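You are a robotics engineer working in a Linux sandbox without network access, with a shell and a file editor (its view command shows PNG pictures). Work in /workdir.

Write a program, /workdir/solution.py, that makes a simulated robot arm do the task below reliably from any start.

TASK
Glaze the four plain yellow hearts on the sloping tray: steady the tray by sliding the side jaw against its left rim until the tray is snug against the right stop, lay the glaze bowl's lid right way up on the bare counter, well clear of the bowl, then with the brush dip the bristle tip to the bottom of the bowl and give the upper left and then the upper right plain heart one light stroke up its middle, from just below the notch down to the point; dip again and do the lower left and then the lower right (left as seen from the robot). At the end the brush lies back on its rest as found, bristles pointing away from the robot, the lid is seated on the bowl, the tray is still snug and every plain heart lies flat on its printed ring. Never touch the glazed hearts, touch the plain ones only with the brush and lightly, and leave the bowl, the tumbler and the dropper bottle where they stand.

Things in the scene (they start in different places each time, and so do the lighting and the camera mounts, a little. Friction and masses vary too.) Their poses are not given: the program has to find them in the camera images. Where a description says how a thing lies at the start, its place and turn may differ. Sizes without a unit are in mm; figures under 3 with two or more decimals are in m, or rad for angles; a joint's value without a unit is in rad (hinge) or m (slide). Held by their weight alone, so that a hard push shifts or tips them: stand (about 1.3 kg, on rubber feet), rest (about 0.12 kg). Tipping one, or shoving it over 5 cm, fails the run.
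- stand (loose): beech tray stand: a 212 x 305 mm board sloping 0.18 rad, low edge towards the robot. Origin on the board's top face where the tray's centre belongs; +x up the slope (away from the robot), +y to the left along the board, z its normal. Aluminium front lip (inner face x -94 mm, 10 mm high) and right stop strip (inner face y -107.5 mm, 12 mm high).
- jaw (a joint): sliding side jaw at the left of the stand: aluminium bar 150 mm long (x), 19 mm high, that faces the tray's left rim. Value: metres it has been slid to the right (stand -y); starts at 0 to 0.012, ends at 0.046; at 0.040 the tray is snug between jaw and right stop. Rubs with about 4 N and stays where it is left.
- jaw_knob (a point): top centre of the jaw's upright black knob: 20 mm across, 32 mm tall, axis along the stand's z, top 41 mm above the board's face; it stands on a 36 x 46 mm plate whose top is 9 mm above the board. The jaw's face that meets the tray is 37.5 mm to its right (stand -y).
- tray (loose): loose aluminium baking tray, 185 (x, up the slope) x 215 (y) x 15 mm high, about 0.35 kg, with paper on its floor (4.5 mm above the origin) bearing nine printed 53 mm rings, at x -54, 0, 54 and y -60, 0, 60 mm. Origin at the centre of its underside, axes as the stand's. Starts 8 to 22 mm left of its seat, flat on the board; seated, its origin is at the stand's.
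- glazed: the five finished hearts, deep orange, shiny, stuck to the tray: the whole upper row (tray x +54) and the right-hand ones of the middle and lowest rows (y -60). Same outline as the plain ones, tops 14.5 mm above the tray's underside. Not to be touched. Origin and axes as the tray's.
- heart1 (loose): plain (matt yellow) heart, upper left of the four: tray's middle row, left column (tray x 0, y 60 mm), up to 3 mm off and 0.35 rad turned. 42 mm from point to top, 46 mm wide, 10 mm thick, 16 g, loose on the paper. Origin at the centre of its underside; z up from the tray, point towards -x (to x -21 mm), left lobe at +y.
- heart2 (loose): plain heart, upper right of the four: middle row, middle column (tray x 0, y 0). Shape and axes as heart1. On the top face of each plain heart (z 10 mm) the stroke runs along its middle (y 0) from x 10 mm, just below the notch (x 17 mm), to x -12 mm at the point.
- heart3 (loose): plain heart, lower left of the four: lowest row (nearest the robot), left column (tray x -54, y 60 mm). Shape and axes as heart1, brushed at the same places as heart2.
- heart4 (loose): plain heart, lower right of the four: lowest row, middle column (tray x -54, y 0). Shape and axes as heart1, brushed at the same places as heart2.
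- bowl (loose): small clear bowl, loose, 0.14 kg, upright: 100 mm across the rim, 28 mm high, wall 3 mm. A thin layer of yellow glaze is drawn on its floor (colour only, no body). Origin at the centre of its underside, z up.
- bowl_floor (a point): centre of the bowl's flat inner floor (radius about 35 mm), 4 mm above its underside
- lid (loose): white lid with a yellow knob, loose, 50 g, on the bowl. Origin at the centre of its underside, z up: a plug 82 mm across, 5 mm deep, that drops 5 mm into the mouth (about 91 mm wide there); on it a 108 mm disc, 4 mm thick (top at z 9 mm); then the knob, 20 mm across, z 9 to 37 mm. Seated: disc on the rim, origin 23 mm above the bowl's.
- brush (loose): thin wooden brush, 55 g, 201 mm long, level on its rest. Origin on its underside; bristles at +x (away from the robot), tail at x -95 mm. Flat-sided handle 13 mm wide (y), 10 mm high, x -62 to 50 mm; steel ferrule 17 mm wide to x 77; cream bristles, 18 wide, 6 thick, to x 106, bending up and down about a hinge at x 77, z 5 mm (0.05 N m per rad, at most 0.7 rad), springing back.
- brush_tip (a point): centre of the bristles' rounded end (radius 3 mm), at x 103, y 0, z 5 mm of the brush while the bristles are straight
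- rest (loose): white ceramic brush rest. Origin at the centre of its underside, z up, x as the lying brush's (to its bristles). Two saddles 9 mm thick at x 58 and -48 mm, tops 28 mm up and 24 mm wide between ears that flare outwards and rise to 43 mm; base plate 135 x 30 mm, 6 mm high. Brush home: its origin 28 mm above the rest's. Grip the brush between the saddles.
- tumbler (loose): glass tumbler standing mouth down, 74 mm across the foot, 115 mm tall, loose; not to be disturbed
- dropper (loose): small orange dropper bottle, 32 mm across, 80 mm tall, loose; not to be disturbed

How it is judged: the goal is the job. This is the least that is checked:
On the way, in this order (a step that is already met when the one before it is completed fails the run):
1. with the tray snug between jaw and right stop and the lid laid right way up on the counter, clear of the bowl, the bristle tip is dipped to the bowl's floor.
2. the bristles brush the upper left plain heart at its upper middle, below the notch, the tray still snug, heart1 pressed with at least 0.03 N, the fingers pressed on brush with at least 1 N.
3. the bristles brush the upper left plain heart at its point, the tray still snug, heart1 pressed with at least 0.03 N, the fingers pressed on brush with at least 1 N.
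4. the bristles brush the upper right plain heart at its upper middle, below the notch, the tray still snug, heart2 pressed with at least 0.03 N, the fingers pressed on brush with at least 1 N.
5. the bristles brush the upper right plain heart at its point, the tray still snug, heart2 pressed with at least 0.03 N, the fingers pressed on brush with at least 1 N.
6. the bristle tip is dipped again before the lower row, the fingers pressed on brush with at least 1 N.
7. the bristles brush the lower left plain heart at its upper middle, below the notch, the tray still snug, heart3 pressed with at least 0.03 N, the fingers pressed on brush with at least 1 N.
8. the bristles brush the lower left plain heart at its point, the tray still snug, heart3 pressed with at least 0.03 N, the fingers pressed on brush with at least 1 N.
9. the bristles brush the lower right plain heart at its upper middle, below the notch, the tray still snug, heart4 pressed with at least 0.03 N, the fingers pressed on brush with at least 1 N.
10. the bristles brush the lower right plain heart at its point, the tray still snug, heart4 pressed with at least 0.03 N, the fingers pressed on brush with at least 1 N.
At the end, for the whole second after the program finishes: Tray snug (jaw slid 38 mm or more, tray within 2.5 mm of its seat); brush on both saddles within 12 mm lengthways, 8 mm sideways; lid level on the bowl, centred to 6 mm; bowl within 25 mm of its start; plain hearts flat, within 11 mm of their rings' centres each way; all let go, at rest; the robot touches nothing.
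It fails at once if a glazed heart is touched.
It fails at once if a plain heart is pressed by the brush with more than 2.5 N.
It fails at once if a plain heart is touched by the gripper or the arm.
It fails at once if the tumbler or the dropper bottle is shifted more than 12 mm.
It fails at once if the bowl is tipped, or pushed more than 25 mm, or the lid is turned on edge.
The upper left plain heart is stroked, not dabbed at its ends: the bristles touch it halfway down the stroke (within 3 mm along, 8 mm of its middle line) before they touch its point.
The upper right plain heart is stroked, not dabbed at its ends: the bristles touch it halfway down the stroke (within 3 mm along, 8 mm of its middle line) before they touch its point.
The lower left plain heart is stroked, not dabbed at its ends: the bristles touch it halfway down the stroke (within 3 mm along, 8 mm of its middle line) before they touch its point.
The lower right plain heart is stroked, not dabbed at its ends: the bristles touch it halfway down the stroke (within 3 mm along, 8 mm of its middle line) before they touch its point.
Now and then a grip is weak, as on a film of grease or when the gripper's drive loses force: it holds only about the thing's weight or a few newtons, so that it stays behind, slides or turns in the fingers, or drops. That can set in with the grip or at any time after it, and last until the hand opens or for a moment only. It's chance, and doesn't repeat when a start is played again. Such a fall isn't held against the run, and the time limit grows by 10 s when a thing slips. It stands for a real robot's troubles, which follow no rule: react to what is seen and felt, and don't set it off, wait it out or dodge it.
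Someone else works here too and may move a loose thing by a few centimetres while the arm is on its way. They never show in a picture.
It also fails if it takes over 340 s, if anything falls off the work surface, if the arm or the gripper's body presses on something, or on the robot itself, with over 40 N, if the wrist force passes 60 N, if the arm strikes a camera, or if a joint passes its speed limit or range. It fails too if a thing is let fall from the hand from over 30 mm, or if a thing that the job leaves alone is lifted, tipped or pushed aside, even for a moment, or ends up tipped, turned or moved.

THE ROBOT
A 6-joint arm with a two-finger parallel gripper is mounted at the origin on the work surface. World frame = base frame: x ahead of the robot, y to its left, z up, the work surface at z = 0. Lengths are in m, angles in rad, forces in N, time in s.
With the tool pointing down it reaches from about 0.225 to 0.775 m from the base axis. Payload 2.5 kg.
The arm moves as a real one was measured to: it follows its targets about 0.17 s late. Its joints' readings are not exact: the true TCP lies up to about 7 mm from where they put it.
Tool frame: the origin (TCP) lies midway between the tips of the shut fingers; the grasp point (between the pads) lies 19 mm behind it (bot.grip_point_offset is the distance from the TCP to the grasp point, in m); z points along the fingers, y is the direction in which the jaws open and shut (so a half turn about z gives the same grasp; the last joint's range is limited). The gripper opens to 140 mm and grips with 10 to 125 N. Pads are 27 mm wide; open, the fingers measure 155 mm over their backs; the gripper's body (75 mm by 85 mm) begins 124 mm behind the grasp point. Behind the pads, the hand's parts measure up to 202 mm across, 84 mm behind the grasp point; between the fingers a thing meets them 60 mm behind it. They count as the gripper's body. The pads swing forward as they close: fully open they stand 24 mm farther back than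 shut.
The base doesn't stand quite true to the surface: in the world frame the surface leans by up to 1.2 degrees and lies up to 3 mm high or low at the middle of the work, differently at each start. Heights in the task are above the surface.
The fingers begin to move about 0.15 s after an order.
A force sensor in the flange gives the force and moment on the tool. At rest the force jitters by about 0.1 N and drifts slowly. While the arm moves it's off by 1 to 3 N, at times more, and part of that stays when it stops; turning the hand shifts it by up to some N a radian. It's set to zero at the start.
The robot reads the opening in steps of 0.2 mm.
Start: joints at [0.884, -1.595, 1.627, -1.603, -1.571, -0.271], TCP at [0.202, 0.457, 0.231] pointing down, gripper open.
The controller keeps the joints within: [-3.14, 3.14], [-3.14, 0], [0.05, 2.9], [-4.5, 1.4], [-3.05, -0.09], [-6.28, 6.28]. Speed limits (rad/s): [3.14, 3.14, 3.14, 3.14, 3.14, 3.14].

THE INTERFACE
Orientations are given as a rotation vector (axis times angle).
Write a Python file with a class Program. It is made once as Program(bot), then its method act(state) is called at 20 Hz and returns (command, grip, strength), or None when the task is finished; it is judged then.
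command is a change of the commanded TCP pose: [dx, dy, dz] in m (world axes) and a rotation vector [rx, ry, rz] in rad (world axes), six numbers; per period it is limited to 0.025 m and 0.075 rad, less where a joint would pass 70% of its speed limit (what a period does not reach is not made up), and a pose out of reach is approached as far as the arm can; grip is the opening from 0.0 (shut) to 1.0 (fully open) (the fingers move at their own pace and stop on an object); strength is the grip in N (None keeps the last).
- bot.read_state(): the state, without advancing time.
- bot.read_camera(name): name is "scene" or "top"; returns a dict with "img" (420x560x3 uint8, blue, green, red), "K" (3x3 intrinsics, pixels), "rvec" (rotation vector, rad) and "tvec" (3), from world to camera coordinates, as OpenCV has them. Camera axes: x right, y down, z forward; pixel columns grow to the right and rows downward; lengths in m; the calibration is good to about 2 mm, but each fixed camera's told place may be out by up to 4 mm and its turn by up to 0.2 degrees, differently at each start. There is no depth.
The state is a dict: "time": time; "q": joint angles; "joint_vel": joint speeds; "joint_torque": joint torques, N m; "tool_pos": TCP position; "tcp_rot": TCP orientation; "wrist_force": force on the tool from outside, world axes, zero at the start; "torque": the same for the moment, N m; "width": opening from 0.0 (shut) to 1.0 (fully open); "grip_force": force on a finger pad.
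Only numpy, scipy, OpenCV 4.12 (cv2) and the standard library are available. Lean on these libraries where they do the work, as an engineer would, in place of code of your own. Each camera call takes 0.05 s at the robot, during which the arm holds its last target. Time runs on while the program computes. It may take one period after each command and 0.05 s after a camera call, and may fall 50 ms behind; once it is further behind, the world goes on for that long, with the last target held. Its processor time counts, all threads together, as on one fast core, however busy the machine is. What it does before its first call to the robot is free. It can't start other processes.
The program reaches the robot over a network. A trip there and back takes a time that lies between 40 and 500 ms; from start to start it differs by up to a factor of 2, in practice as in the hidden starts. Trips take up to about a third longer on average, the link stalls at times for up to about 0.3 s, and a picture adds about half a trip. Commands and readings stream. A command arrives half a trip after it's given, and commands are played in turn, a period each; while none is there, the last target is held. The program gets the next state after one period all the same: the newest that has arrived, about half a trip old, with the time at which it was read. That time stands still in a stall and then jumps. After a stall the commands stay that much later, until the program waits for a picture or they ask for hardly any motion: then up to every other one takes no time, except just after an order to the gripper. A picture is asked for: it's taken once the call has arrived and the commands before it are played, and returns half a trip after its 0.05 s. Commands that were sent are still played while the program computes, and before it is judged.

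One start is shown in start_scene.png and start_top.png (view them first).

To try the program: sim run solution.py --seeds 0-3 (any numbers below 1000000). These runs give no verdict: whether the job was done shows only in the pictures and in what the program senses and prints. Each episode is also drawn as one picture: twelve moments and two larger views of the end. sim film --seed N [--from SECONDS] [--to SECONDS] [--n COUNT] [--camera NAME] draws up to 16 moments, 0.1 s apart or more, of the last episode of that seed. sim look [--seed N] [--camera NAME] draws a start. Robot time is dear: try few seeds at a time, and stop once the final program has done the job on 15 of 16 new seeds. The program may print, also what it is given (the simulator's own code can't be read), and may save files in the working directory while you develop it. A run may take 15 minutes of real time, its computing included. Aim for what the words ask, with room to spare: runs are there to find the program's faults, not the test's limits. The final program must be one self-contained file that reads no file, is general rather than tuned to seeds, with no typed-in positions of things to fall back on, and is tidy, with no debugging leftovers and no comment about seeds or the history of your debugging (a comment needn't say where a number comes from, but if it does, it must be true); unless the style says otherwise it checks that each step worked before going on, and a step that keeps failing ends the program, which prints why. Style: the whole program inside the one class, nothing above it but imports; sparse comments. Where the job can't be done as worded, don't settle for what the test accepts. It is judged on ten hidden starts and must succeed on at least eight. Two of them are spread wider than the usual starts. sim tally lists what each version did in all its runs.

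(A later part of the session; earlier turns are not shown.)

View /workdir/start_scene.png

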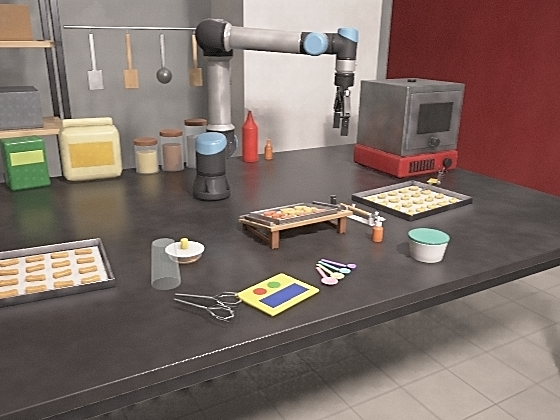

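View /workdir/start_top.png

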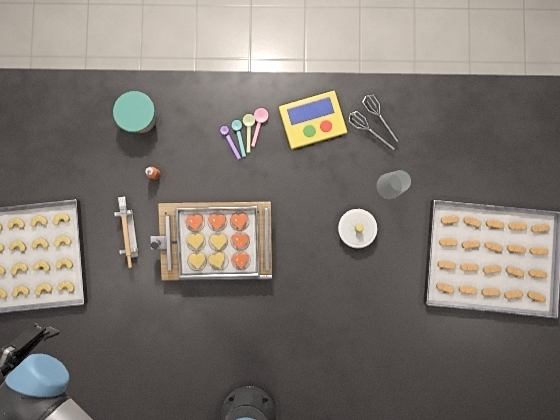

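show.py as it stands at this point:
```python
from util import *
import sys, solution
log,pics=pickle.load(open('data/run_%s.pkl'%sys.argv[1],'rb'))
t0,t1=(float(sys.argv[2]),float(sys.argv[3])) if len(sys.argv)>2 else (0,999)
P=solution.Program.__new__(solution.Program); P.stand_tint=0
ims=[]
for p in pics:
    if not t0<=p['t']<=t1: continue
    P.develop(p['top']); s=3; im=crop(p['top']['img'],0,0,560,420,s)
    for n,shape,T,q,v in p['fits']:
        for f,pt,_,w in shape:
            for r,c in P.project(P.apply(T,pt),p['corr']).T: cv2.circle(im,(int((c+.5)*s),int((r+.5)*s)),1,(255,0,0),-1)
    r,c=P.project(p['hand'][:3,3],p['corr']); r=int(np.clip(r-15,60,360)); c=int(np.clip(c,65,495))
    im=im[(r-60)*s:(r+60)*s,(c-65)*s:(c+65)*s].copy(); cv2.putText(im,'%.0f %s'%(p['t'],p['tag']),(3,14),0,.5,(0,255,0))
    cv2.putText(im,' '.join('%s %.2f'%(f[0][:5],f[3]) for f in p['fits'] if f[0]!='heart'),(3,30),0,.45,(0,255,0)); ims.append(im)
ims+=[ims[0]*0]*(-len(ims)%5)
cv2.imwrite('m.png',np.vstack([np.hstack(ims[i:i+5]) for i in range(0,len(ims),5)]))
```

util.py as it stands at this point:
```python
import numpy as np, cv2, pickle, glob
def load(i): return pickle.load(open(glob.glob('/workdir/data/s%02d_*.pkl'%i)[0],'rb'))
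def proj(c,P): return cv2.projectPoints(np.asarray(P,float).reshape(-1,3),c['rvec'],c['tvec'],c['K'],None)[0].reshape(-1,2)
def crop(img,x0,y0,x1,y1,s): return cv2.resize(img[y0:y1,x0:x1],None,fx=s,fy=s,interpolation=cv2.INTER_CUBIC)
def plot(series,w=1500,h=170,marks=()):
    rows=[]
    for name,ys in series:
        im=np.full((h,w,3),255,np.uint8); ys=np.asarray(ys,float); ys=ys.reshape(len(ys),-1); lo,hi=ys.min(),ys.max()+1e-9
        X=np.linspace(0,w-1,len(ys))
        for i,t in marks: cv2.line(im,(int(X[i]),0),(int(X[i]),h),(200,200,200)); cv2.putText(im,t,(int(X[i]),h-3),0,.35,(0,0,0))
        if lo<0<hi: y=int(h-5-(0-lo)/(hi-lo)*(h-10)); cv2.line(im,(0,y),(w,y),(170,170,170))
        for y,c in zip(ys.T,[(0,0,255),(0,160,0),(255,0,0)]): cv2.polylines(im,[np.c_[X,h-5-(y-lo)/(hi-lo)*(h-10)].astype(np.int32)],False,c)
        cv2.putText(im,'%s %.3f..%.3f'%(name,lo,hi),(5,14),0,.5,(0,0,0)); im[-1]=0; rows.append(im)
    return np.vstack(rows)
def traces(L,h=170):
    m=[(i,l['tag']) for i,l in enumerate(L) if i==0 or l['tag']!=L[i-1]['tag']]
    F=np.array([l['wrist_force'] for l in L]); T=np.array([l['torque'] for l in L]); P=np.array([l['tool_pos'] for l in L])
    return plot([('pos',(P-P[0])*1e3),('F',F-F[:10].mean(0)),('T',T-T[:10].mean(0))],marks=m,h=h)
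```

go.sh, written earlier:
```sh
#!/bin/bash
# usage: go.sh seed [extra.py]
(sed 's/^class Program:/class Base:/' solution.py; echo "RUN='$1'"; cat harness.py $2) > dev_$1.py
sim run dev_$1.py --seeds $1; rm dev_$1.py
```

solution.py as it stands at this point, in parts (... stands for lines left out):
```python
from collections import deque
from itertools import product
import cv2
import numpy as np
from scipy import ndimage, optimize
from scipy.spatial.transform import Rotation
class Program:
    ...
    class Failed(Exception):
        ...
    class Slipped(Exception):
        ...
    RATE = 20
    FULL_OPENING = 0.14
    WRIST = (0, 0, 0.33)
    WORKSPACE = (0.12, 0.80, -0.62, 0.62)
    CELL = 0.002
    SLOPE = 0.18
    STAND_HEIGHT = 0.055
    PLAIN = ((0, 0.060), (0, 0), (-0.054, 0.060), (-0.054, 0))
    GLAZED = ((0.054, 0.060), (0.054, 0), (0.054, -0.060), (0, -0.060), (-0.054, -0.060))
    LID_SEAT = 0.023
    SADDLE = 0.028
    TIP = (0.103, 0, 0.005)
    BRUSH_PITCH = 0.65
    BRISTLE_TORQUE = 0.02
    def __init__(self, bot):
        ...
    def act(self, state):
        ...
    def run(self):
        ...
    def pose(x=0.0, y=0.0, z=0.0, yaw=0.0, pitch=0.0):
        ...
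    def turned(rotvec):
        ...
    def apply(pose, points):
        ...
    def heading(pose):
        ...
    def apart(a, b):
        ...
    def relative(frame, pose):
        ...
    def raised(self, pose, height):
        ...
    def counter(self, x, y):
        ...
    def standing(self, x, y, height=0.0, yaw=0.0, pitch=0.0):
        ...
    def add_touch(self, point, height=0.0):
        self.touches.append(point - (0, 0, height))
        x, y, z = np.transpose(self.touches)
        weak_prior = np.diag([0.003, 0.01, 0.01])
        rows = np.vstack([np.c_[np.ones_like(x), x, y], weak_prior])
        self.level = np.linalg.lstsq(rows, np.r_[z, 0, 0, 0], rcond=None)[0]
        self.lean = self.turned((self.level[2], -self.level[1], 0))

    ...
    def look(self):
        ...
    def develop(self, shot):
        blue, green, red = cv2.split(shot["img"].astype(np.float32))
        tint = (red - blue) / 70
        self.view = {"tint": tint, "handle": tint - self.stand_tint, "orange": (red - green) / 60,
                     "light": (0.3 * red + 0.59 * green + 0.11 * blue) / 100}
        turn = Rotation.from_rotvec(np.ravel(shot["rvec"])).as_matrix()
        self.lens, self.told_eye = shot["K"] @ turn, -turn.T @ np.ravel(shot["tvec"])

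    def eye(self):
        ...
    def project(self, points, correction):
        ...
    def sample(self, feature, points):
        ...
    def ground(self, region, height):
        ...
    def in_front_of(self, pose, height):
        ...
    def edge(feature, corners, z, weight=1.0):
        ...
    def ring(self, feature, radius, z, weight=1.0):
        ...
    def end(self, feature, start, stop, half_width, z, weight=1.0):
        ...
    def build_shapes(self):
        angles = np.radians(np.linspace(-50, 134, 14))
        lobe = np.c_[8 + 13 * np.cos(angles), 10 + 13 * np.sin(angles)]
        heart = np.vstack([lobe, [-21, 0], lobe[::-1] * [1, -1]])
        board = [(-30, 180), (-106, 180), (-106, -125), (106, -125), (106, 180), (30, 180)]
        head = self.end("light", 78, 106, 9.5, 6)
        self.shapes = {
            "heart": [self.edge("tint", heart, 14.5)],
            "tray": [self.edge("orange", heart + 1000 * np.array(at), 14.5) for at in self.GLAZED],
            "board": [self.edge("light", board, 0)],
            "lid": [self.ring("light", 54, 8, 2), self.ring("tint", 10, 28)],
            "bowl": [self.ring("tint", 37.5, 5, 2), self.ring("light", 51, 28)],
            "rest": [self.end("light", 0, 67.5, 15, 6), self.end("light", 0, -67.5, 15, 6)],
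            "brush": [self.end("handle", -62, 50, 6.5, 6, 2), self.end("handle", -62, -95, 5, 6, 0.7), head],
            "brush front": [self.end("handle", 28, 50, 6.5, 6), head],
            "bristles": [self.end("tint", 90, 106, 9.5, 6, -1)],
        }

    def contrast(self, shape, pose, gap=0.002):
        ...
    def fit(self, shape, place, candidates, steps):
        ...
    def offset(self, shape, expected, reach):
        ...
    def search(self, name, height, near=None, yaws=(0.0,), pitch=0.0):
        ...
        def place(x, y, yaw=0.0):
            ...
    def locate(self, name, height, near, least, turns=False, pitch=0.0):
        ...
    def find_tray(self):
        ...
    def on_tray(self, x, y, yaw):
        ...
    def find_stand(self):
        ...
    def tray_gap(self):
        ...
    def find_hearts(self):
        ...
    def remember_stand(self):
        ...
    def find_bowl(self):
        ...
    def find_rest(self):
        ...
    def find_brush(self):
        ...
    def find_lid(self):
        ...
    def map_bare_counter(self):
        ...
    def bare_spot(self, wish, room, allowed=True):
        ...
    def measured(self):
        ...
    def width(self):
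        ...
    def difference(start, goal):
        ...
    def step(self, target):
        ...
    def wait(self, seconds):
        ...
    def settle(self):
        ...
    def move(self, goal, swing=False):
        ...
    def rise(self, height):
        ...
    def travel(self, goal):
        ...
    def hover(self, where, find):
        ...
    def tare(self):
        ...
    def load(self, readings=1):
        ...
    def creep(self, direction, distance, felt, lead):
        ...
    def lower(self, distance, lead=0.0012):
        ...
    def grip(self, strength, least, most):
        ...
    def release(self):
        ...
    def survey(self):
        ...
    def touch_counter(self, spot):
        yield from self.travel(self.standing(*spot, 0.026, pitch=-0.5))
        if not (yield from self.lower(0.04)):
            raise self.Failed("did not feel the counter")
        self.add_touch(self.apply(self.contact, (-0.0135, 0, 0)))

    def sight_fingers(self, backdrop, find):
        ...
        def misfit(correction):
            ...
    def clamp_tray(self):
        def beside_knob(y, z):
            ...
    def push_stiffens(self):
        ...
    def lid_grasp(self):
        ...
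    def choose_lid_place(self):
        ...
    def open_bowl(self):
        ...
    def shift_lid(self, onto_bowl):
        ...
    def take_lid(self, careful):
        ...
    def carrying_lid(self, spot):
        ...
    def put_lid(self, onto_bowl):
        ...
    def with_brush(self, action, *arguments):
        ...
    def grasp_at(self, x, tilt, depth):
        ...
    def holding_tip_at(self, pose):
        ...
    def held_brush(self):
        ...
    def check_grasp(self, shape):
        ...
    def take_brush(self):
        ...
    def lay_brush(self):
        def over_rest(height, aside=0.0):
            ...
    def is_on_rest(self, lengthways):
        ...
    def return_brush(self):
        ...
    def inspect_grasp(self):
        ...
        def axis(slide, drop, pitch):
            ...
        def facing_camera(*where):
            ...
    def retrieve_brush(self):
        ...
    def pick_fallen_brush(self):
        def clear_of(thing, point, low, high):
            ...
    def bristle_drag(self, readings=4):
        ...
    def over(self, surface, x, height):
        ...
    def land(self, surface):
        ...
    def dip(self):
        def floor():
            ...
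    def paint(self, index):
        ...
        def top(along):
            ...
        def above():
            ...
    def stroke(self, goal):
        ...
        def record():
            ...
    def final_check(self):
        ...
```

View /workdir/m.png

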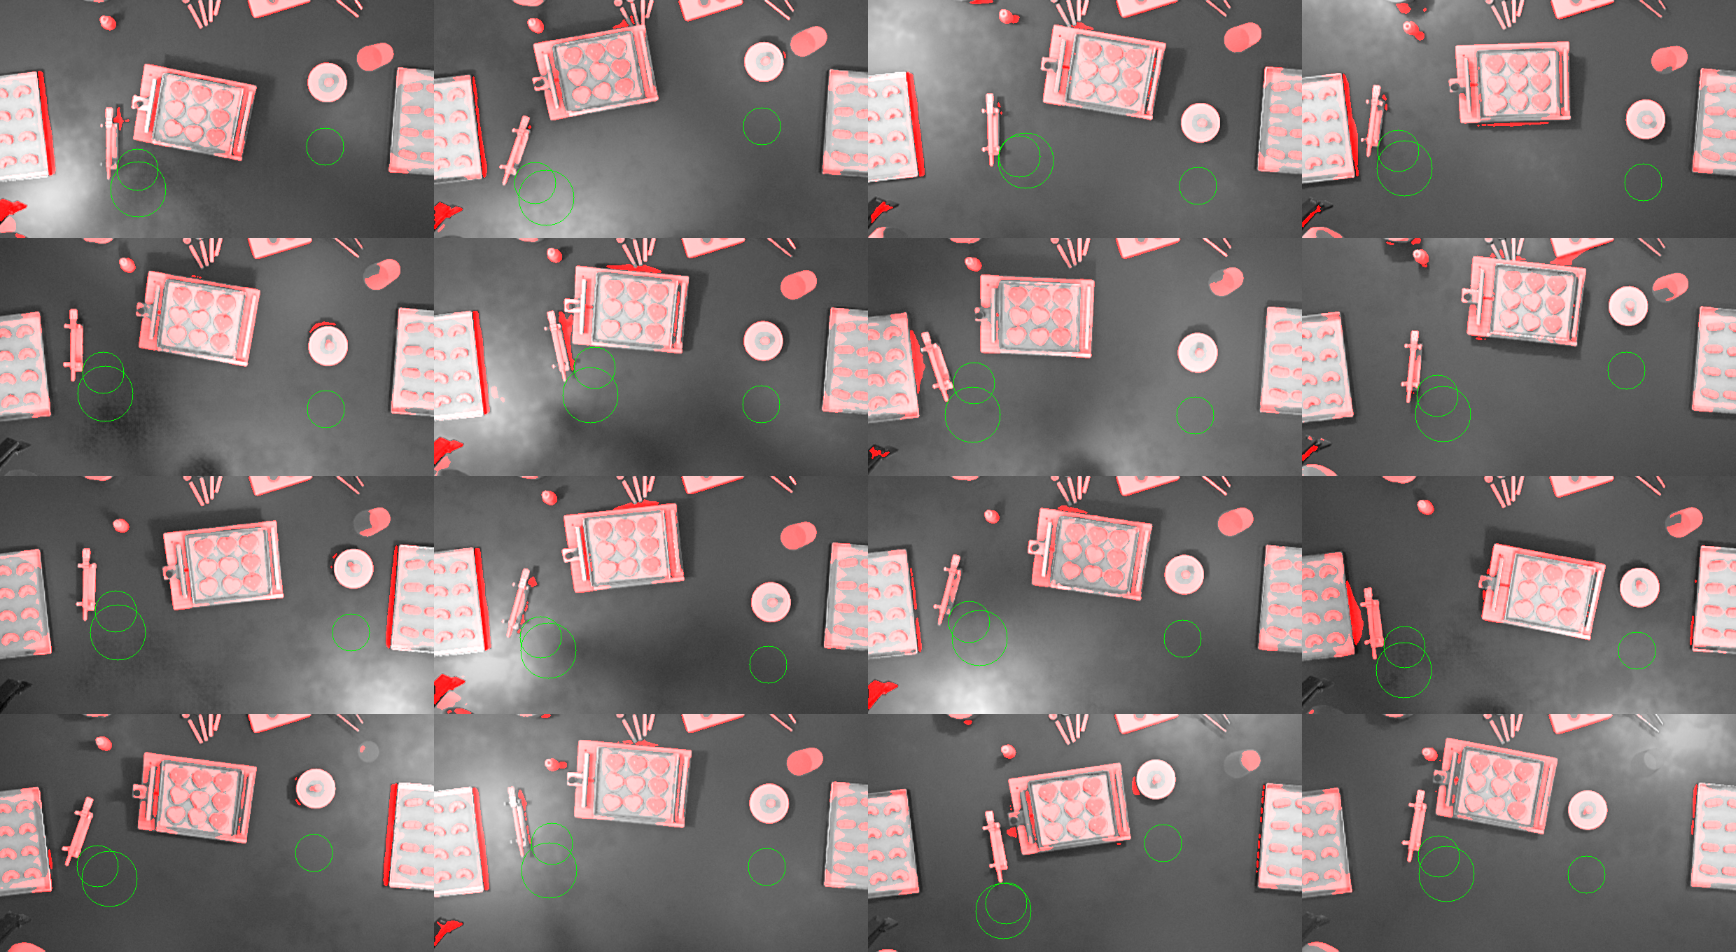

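```bash
cd /workdir; ./go.sh 3; python3 show.py 3
```

View /workdir/m.png

```text
seed 3: ran (189.23 s, 0.97 s of it while the program computed)
  peaks (forces smoothed over 0.04 s; joint_speed as a share of its limit): {'wrist_N': 21.94, 'joint_speed': 0.39}
  printed:
     13.3 touch_counter lowered 19.3 True
     16.6 corr [3.3 2.4 0.3 0.1] level [0.2 0.  0. ]
     28.2 clamp_tray lowered 13.3 True
     43.1 MOVED tray [ -1.5 -14.7] clamp_tray
     43.1 gap -0.3 stand moved [-0.1  0.1]
     62.3 touch_counter lowered 31.9 True
     65.7 corr [2.7 1.9 6.7 1. ] level [-10.7  23.1   8. ]
     65.7 hearts [ -2.2  -0.4  -3.5   0.6   1.3  -8.    0.6   1.  -18.4   2.7  -1.1  14.2]
     77.4 put_lid lowered 11.5 True
     89.3 check brush front [ 0.1 -2.1] q0.51
     94.8 check bristles [-3.3  0.8] q0.35
     99.5 dip land -0.8
    104.2 check bristles [-3.5 -0.3] q0.20
    108.9 paint land -2.1
    112.6 stroke True [12.8 53.5 55.1 50.6 45.9 42.8]
    114.2 check bristles [-2.9  0.8] q0.20
    118.9 paint land -1.4
    122.5 stroke True [-4.3 43.  49.5 47.  40.  38.3]
    126.0 check bristles [-3.4  0.7] q0.35
    130.6 dip land -1.1
    135.5 check bristles [-2.6  0.4] q0.19
    140.2 paint land -2.1
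    143.8 stroke True [11.8 56.1 58.9 58.  47.5 43.8]
    145.4 check bristles [-2.6  1.1] q0.19
    150.0 paint land -1.4
    153.8 stroke True [13.4 53.4 50.7 49.6 42.7 41. ]
    159.4 check brush front [-0.3 -2.1] q0.51
    166.1 lay_brush lowered 9.8 True
    184.8 put_lid lowered 10.1 True
    186.9 lid off 0.8 brush [-0.6 -0.9]
    187.6 hearts [ -2.2  -0.   -4.7   0.7   1.6  -8.2   0.7   1.5 -16.9   2.7  -1.2  14.3]
    Done at 188 s
    187.6 gap -0.3 {'tray': 0.32, 'board': 0.56, 'brush': 0.3, 'lid': 0.51, 'fingers': 0.71, 'heart': 0.3, 'bowl': 0.14, 'brush front': 0.51, 'bristles': 0.19, 'rest': 0.72}
seed 3 drawn, picture: /workdir/pics/film_21_3.png
1 run
```

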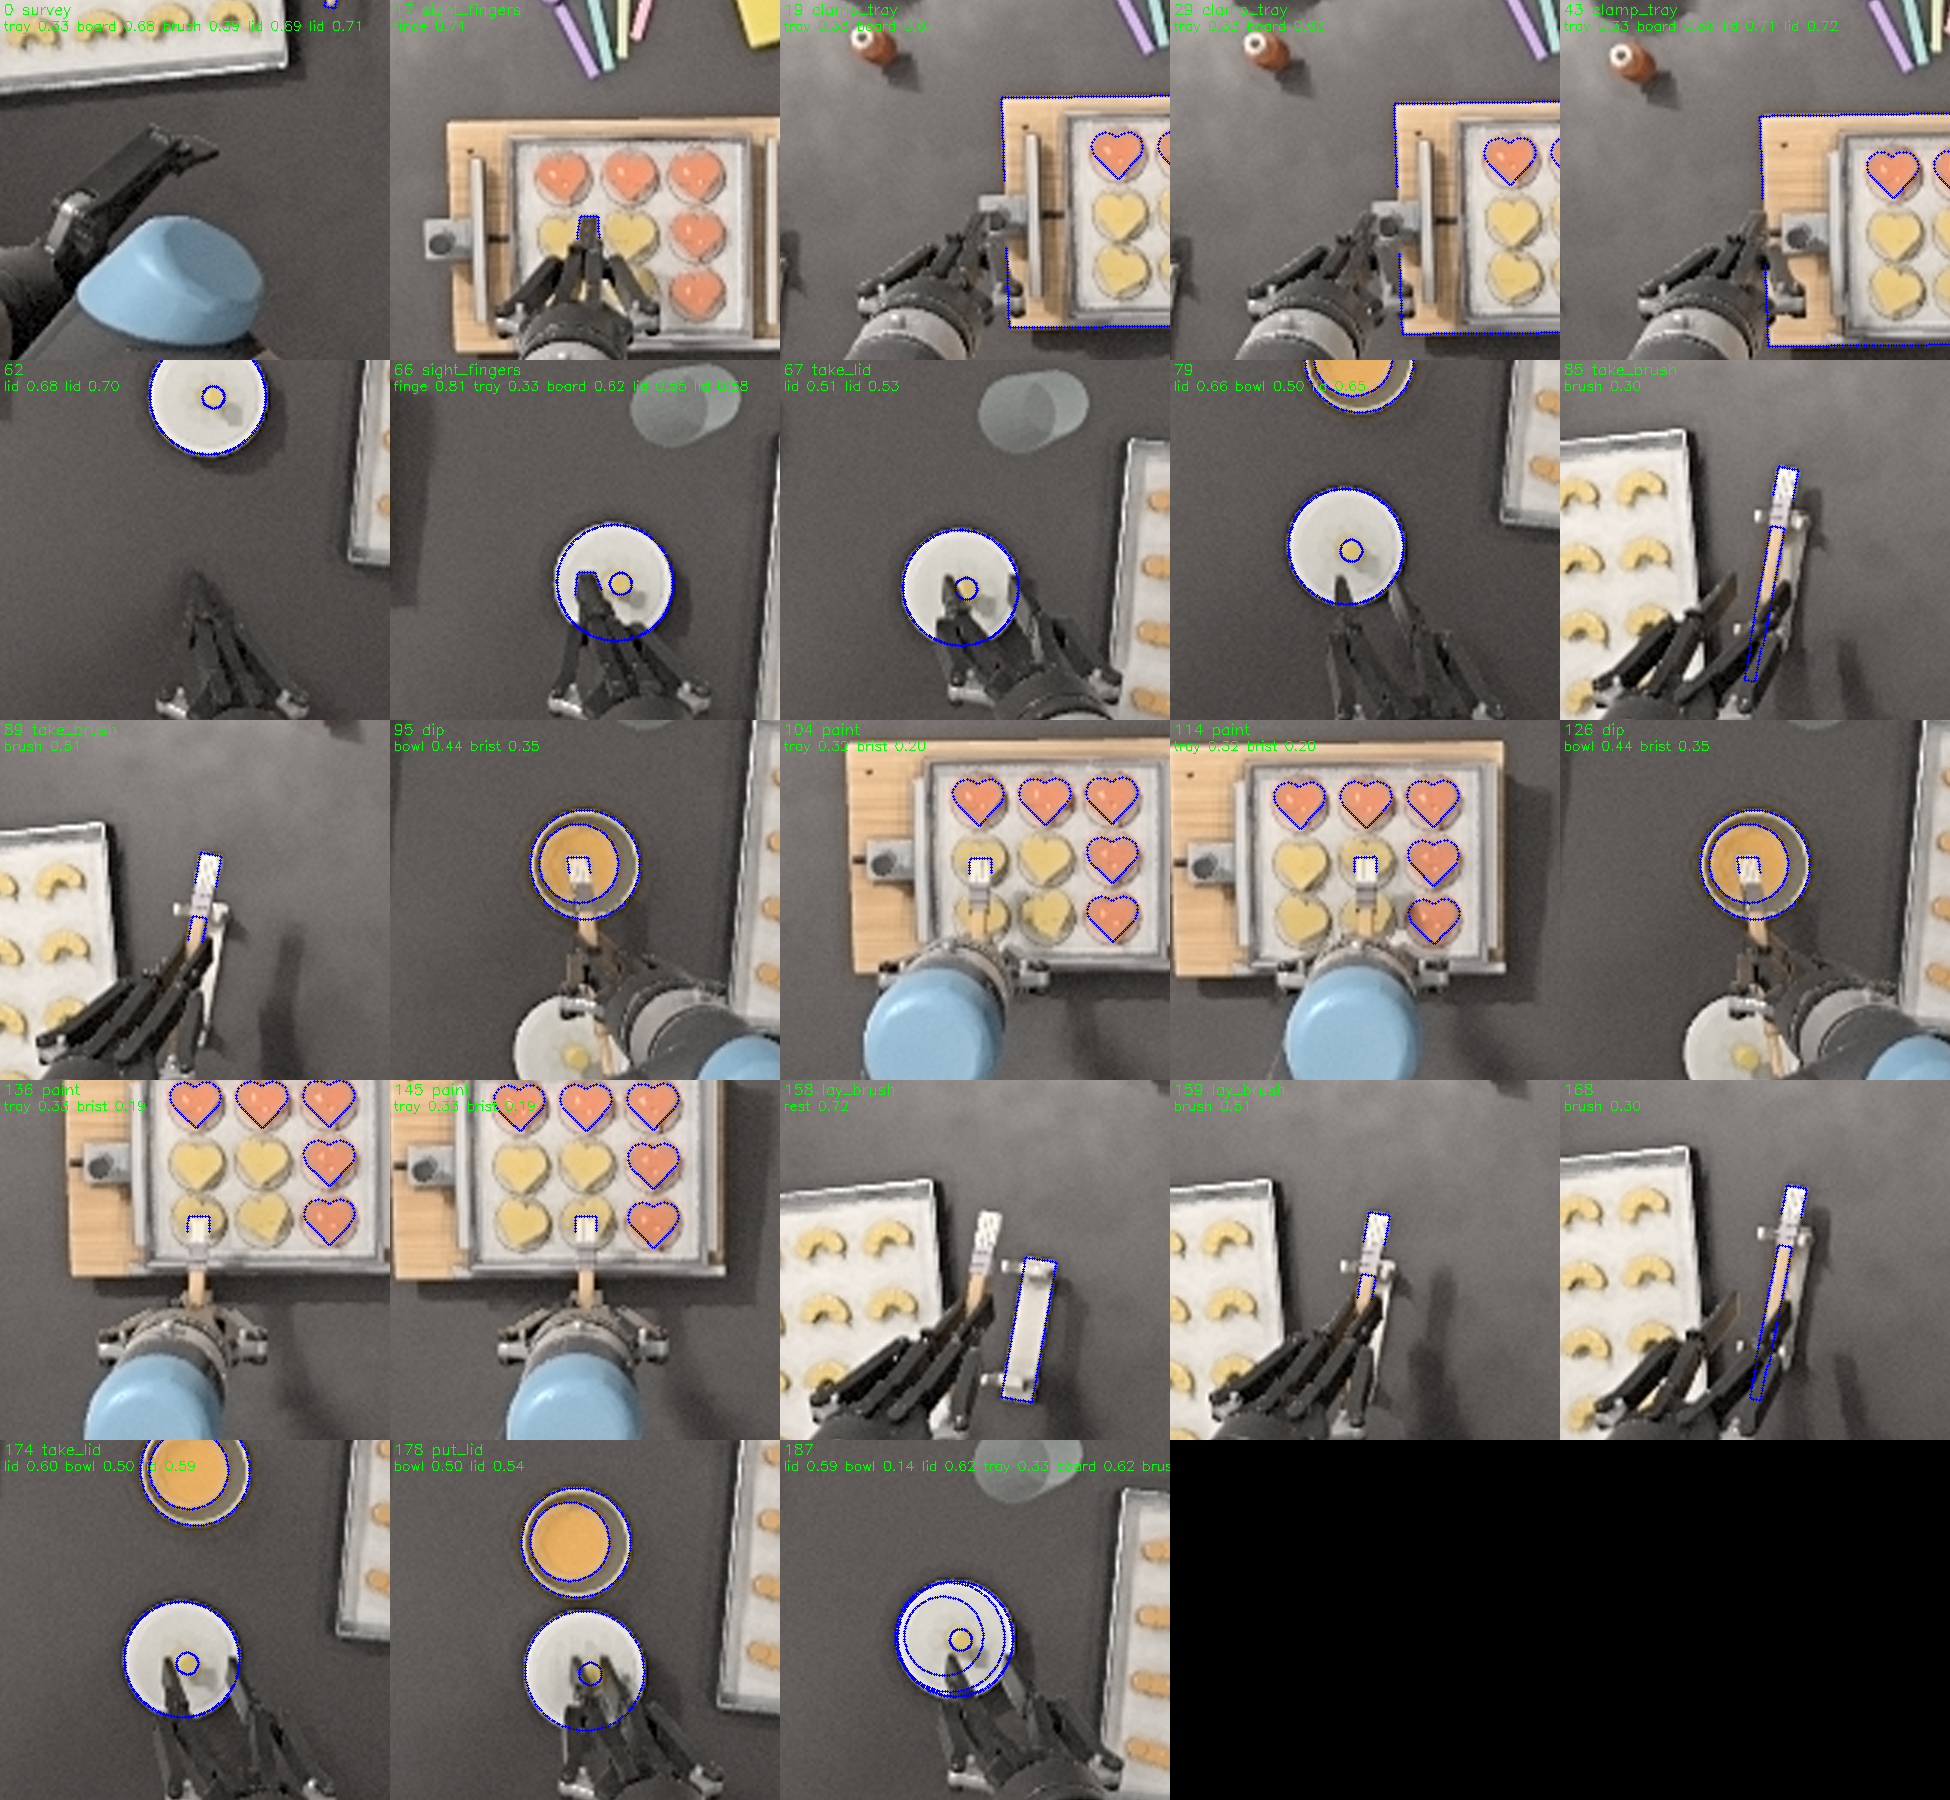

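```bash
cd /workdir; cat > t5.py <<'E'
from util import *
import sys, solution
np.set_printoptions(precision=1,suppress=True,linewidth=200)
log,pics=pickle.load(open('data/run_%s.pkl'%sys.argv[1],'rb'))
P=solution.Program.__new__(solution.Program); P.stand_tint=0; P.build_shapes()
G=P.grasp_at(.012,.6,.016); ims=[]
for p in pics:
    if not any(f[0] in('bristles','brush front') for f in p['fits']): continue
    P.develop(p['top']); P.correction=p['corr']; P.view['blue']=p['top']['img'][...,0].astype(np.float32)/100
    T=p['hand']@np.linalg.inv(G)
    print(p['tag'],*[(n,P.offset([P.end(n,90,106,9.5,6,w)],T,.006)[0]*1e3,'%.2f'%P.offset([P.end(n,90,106,9.5,6,w)],T,.006)[1]) for n,w in(('tint',-1),('blue',1),('light',1))])
    s=5;x,y=np.mgrid[120:20:-1/s,20:-20:-1/s]; uv=P.project(P.apply(T,np.dstack([x,y,x*0+6])/1e3),p['corr']).astype(np.float32)
    im=cv2.remap(p['top']['img'],uv[1],uv[0],cv2.INTER_CUBIC)
    for v in(106,77,50): im[(120-v)*s,::3]=(255,0,0)
    ims.append(im)
cv2.imwrite('m.png',np.hstack(ims))
E
python3 t5.py 3
```

View /workdir/m.png

```text
take_brush ('tint', array([ 8.9, 17.2]), '0.01') ('blue', array([ 0.1, -2.4]), '0.77') ('light', array([ 0.1, -2.3]), '0.78')
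dip ('tint', array([-3.3,  0.8]), '0.35') ('blue', array([-1.7,  1.9]), '0.50') ('light', array([-1.6,  2.1]), '0.38')
paint ('tint', array([-3.5, -0.3]), '0.20') ('blue', array([-4. ,  1.1]), '0.36') ('light', array([-10.2,   0. ]), '0.29')
paint ('tint', array([-2.9,  0.8]), '0.20') ('blue', array([-3.2,  0.3]), '0.41') ('light', array([-3.3,  0.3]), '0.33')
dip ('tint', array([-3.4,  0.7]), '0.35') ('blue', array([-1.7,  1.8]), '0.49') ('light', array([-1.7,  1.7]), '0.37')
paint ('tint', array([-2.6,  0.4]), '0.19') ('blue', array([-1.7, -0.6]), '0.31') ('light', array([-1.8,  0.6]), '0.24')
paint ('tint', array([-2.6,  1.1]), '0.19') ('blue', array([-5. ,  1.1]), '0.37') ('light', array([-6.4,  1. ]), '0.30')
lay_brush ('tint', array([ 7.2, 18.5]), '0.01') ('blue', array([-0.2, -2.2]), '0.78') ('light', array([-0.2, -2.2]), '0.79')
```

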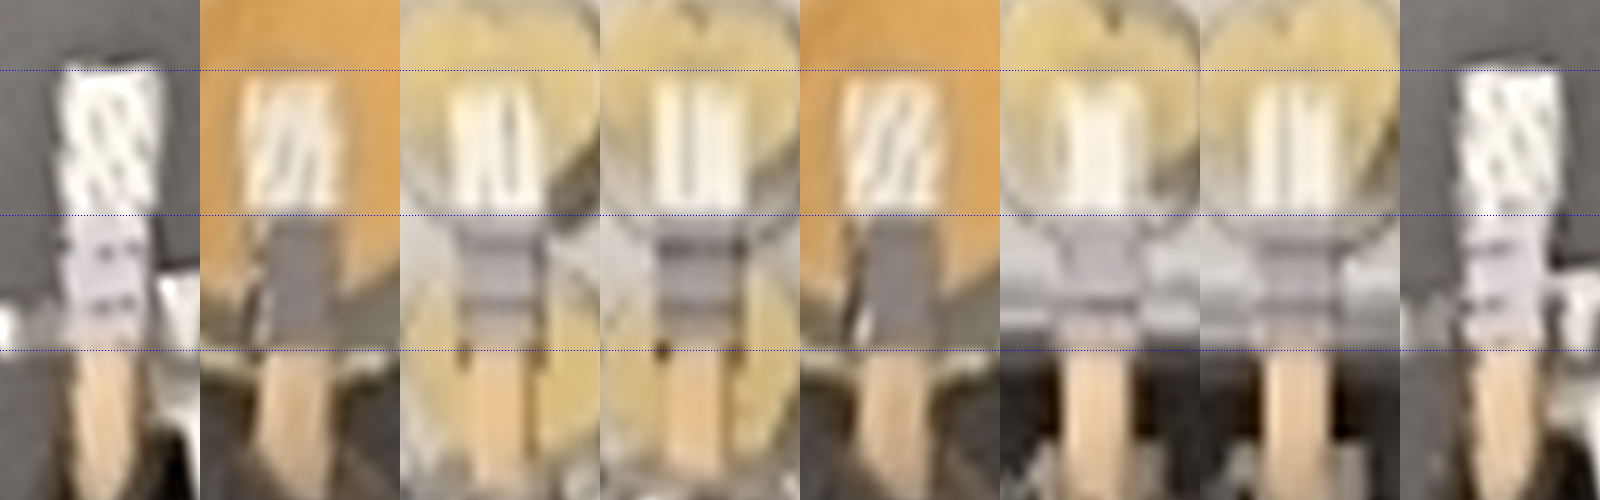

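```bash
cd /workdir; python3 - <<'E'
s=open('solution.py').read()
s=s.replace('''            "bristles": [self.end("tint", 90, 106, 9.5, 6, -1)],
''','''            "bristles": [self.end("blue", 88, 103.5, 9.5, 6, 3), self.edge("light", [(77, 7), (77, -7)], 8),
                         self.edge("tint", [(50, -6), (50, 6)], 9)],
''')
s=s.replace('''"light": (0.3 * red + 0.59 * green + 0.11 * blue) / 100}''','''"blue": blue / 100, "light": (0.3 * red + 0.59 * green + 0.11 * blue) / 100}''')
s=s.replace('''        weak_prior = np.diag([0.003, 0.01, 0.01])
        rows = np.vstack([np.c_[np.ones_like(x), x, y], weak_prior])
''','''        middle = np.mean(self.WORKSPACE[:2])
        near_level = 0.01 * np.array([[2, 2 * middle, 0], [0, 1, 0], [0, 0, 1]])
        rows = np.vstack([np.c_[np.ones_like(x), x, y], near_level])
''')
s=s.replace("self.standing(*spot, 0.026, pitch=-0.5))\n        if not (yield from self.lower(0.04))","self.standing(*spot, 0.028, pitch=-0.5))\n        if not (yield from self.lower(0.048))")
open('solution.py','w').write(s)
s=open('t5.py').read()
a=s.index("    print(p['tag']"); b=s.index("    s=5")
s=s[:a]+"    n='bristles' if p['tag'] in('dip','paint') else 'brush front'; v,q=P.offset(P.shapes[n],T,.006); print(p['tag'],v*1e3,'%.2f'%q)\n"+s[b:]
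open('t5.py','w').write(s)
E
python3 t5.py 3; for s in 0 5 14; do ./go.sh $s > out_$s.txt 2>&1 & done; wait; cat out_{0,5,14}.txt
```

```text
take_brush [ 0.1 -2.1] 0.51
dip [0.1 2.2] 0.46
paint [-1.1  1.2] 0.35
paint [-0.7  0.3] 0.40
dip [0. 2.] 0.46
paint [-0.4  0.6] 0.32
paint [-0.7  1.2] 0.35
lay_brush [-0.3 -2.1] 0.51
seed 0: ran (219.73 s, 2.12 s of it while the program computed)
  peaks (forces smoothed over 0.04 s; joint_speed as a share of its limit): {'wrist_N': 26.59, 'joint_speed': 0.4}
  printed:
     11.0 touch_counter lowered 11.7 True
     13.7 corr [ 0.3 -1.3 -0.1  0. ] level [ 9.8 -4.8  6.8]
     27.9 clamp_tray lowered 14.7 True
     43.3 MOVED tray [ -5.5 -15.8] clamp_tray
     43.3 gap 0.2 stand moved [0. 0.]
     60.8 touch_counter lowered 24.8 True
     64.2 corr [ 0.5 -2.2  6.1 -1.2] level [ 6.1  2.8 13.1]
     64.2 hearts [  2.6   1.9  11.   -2.5   1.8  11.7   0.4  -0.8 -18.9  -2.2   1.1   5.6]
     77.3 put_lid lowered 11.6 True
    Brush: the grip went weak
     91.4 grasp [21.  -0.   1.2] tilt 0.63
    103.5 lay_brush lowered 12.5 True
    116.6 check brush front [ 1.2 -2. ] q0.49
    121.3 check bristles [0. 3.] q0.29
    125.7 dip land 1.0
    130.4 check bristles [0.2 1.8] q0.24
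    135.1 paint land -1.0
    139.1 stroke True [ 6.2 51.2 57.8 60.9 50.2 46. ]
    140.7 check bristles [-0.3  2.9] q0.21
    145.4 paint land -1.2
    149.6 stroke True [16.7 60.7 61.6 50.9 50.6 48.9]
    153.2 check bristles [-0.   3.1] q0.30
    158.0 dip land 0.1
    163.1 check bristles [-1.   2.9] q0.22
    167.3 paint land 0.3
    171.5 stroke True [ 8.4 38.  31.1 41.6 33.8 26.6]
    173.2 check bristles [0.  2.5] q0.21
    179.0 paint land -4.1
    183.2 stroke True [ 4.1 60.4 56.3 59.5 51.5 48.3]
    188.4 check brush front [ 0.5 -2. ] q0.48
    195.4 lay_brush lowered 9.8 True
    214.9 put_lid lowered 10.0 True
    217.2 lid off 1.2 brush [ 0.4 -1.6]
    218.0 hearts [  2.4   1.8  11.2  -2.7   1.1  13.3   0.1  -1.2 -18.2  -2.2   0.8   5.9]
    Done at 218 s
    218.0 gap 0.6 {'tray': 0.29, 'board': 0.59, 'brush': 0.26, 'lid': 0.44, 'fingers': 0.81, 'heart': 0.3, 'bowl': 0.13, 'rest': 0.6, 'brush front': 0.48, 'bristles': 0.21}
seed 0 drawn, picture: /workdir/pics/film_23_0.png
1 run
seed 5: ran (178.62 s, 0.96 s of it while the program computed)
  peaks (forces smoothed over 0.04 s; joint_speed as a share of its limit): {'wrist_N': 23.3, 'joint_speed': 0.39}
  printed:
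     11.6 touch_counter lowered 14.6 True
     14.1 corr [ 5.9 -0.1  0.4  0.6] level [ 6.7 -1.1  4. ]
     25.9 clamp_tray lowered 14.0 True
     40.7 MOVED tray [ -2.9 -13.3] clamp_tray
     40.7 gap 0.3 stand moved [ 0. -0.]
     57.8 touch_counter lowered 27.1 True
     61.1 corr [ 5.2 -1.6  9.7 -1.5] level [ 1.4  6.  18.7]
     61.1 hearts [ 2.7  0.5 -1.5  2.4  2.  -3.7 -0.3  0.7  0.2 -1.6  1.9  7.2]
     72.8 put_lid lowered 11.1 True
     83.6 check brush front [ 0.8 -2.1] q0.51
     88.2 check bristles [-0.3  3.1] q0.36
     93.0 dip land -1.6
     97.8 check bristles [-0.1  1.5] q0.28
    102.3 paint land -1.3
    105.9 stroke True [ 5.5 57.8 64.2 74.1 66.3 62.1]
    107.5 check bristles [0.1 1.6] q0.29
    112.0 paint land -1.5
    115.5 stroke True [15.5 58.  62.4 64.1 51.2 66. ]
    119.0 check bristles [0. 3.] q0.36
    126.5 dip land 0.3
    131.4 check bristles [-0.3  2.1] q0.27
    134.7 paint land 2.2
    138.0 stroke True [28.2 30.6 39.3 29.9 35.7 39.7]
    139.5 check bristles [-0.1  2.1] q0.26
    142.4 paint land 3.3
    145.7 stroke True [36.8 25.5 26.4 38.3 41.6 23.7]
    150.3 check brush front [ 0.7 -2.1] q0.51
    156.7 lay_brush lowered 9.8 True
    174.3 put_lid lowered 10.6 True
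    176.3 lid off 0.8 brush [-0. -2.]
    177.0 hearts [ 2.8  0.7 -2.5  2.7  2.3 -6.2 -0.3  0.6  2.4 -1.8  1.8  5.3]
    Done at 177 s
    177.0 gap 0.6 {'tray': 0.3, 'board': 0.64, 'brush': 0.32, 'lid': 0.46, 'fingers': 0.74, 'heart': 0.31, 'bowl': 0.15, 'brush front': 0.51, 'bristles': 0.26, 'rest': 0.66}
seed 5 drawn, picture: /workdir/pics/film_22_5.png
1 run
seed 14: ran (202.47 s, 0.73 s of it while the program computed)
  peaks (forces smoothed over 0.04 s; joint_speed as a share of its limit): {'wrist_N': 32.08, 'joint_speed': 0.4}
  printed:
     17.5 touch_counter lowered 22.8 True
     20.7 corr [ 6.2 -2.4 -0.   0.6] level [-1.2  0.8 -0.8]
     34.8 clamp_tray lowered 13.2 True
     50.3 MOVED tray [  0.8 -18.7] clamp_tray
     50.3 gap 0.8 stand moved [0.  0.1]
     66.0 touch_counter lowered 19.6 True
     69.6 corr [ 6.  -3.   5.6  1.3] level [-3.  12.  -5.2]
     69.6 hearts [ 0.8  1.4  5.3  1.6 -0.6 -9.   1.1  3.  -2.4  2.5  0.3  5.7]
     83.4 put_lid lowered 11.6 True
     95.2 check brush front [ 0.6 -1.8] q0.55
     99.6 check bristles [ 0.6 -0.7] q0.26
    104.6 dip land 0.5
    109.0 check bristles [ 1.4 -0.4] q0.40
    114.2 paint land -1.2
    118.6 stroke True [ 4.  57.  53.8 48.2 47.2 40.6]
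    120.3 check bristles [1.6 0.2] q0.38
    125.8 paint land -1.9
    130.4 stroke True [ 7.2 55.1 55.6 48.3 46.8 46.7]
    133.6 check bristles [ 1.4 -0.2] q0.28
    138.7 dip land 0.0
    143.1 check bristles [ 1.6 -0.9] q0.35
    148.2 paint land -1.3
    152.7 stroke True [ 5.3 54.7 55.5 45.6 47.1 42.5]
    154.4 check bristles [1.8 0.5] q0.39
    159.9 paint land -1.7
    164.7 stroke True [ 4.7 54.5 51.7 52.6 43.6 46.1]
    170.0 check brush front [ 0.6 -1.9] q0.55
    177.7 lay_brush lowered 9.8 True
    197.6 put_lid lowered 9.9 True
    199.8 lid off 1.1 brush [-0.3 -1. ]
    200.7 hearts [  0.4   1.3   5.    1.1  -0.6 -10.3   0.6   2.8  -0.6   2.2   0.4   4. ]
    Done at 201 s
    200.7 gap 0.6 {'tray': 0.36, 'board': 0.6, 'brush': 0.35, 'lid': 0.49, 'fingers': 0.75, 'heart': 0.32, 'bowl': 0.14, 'brush front': 0.55, 'bristles': 0.26, 'rest': 0.75}
seed 14 drawn, picture: /workdir/pics/film_24_14.png
1 run
```

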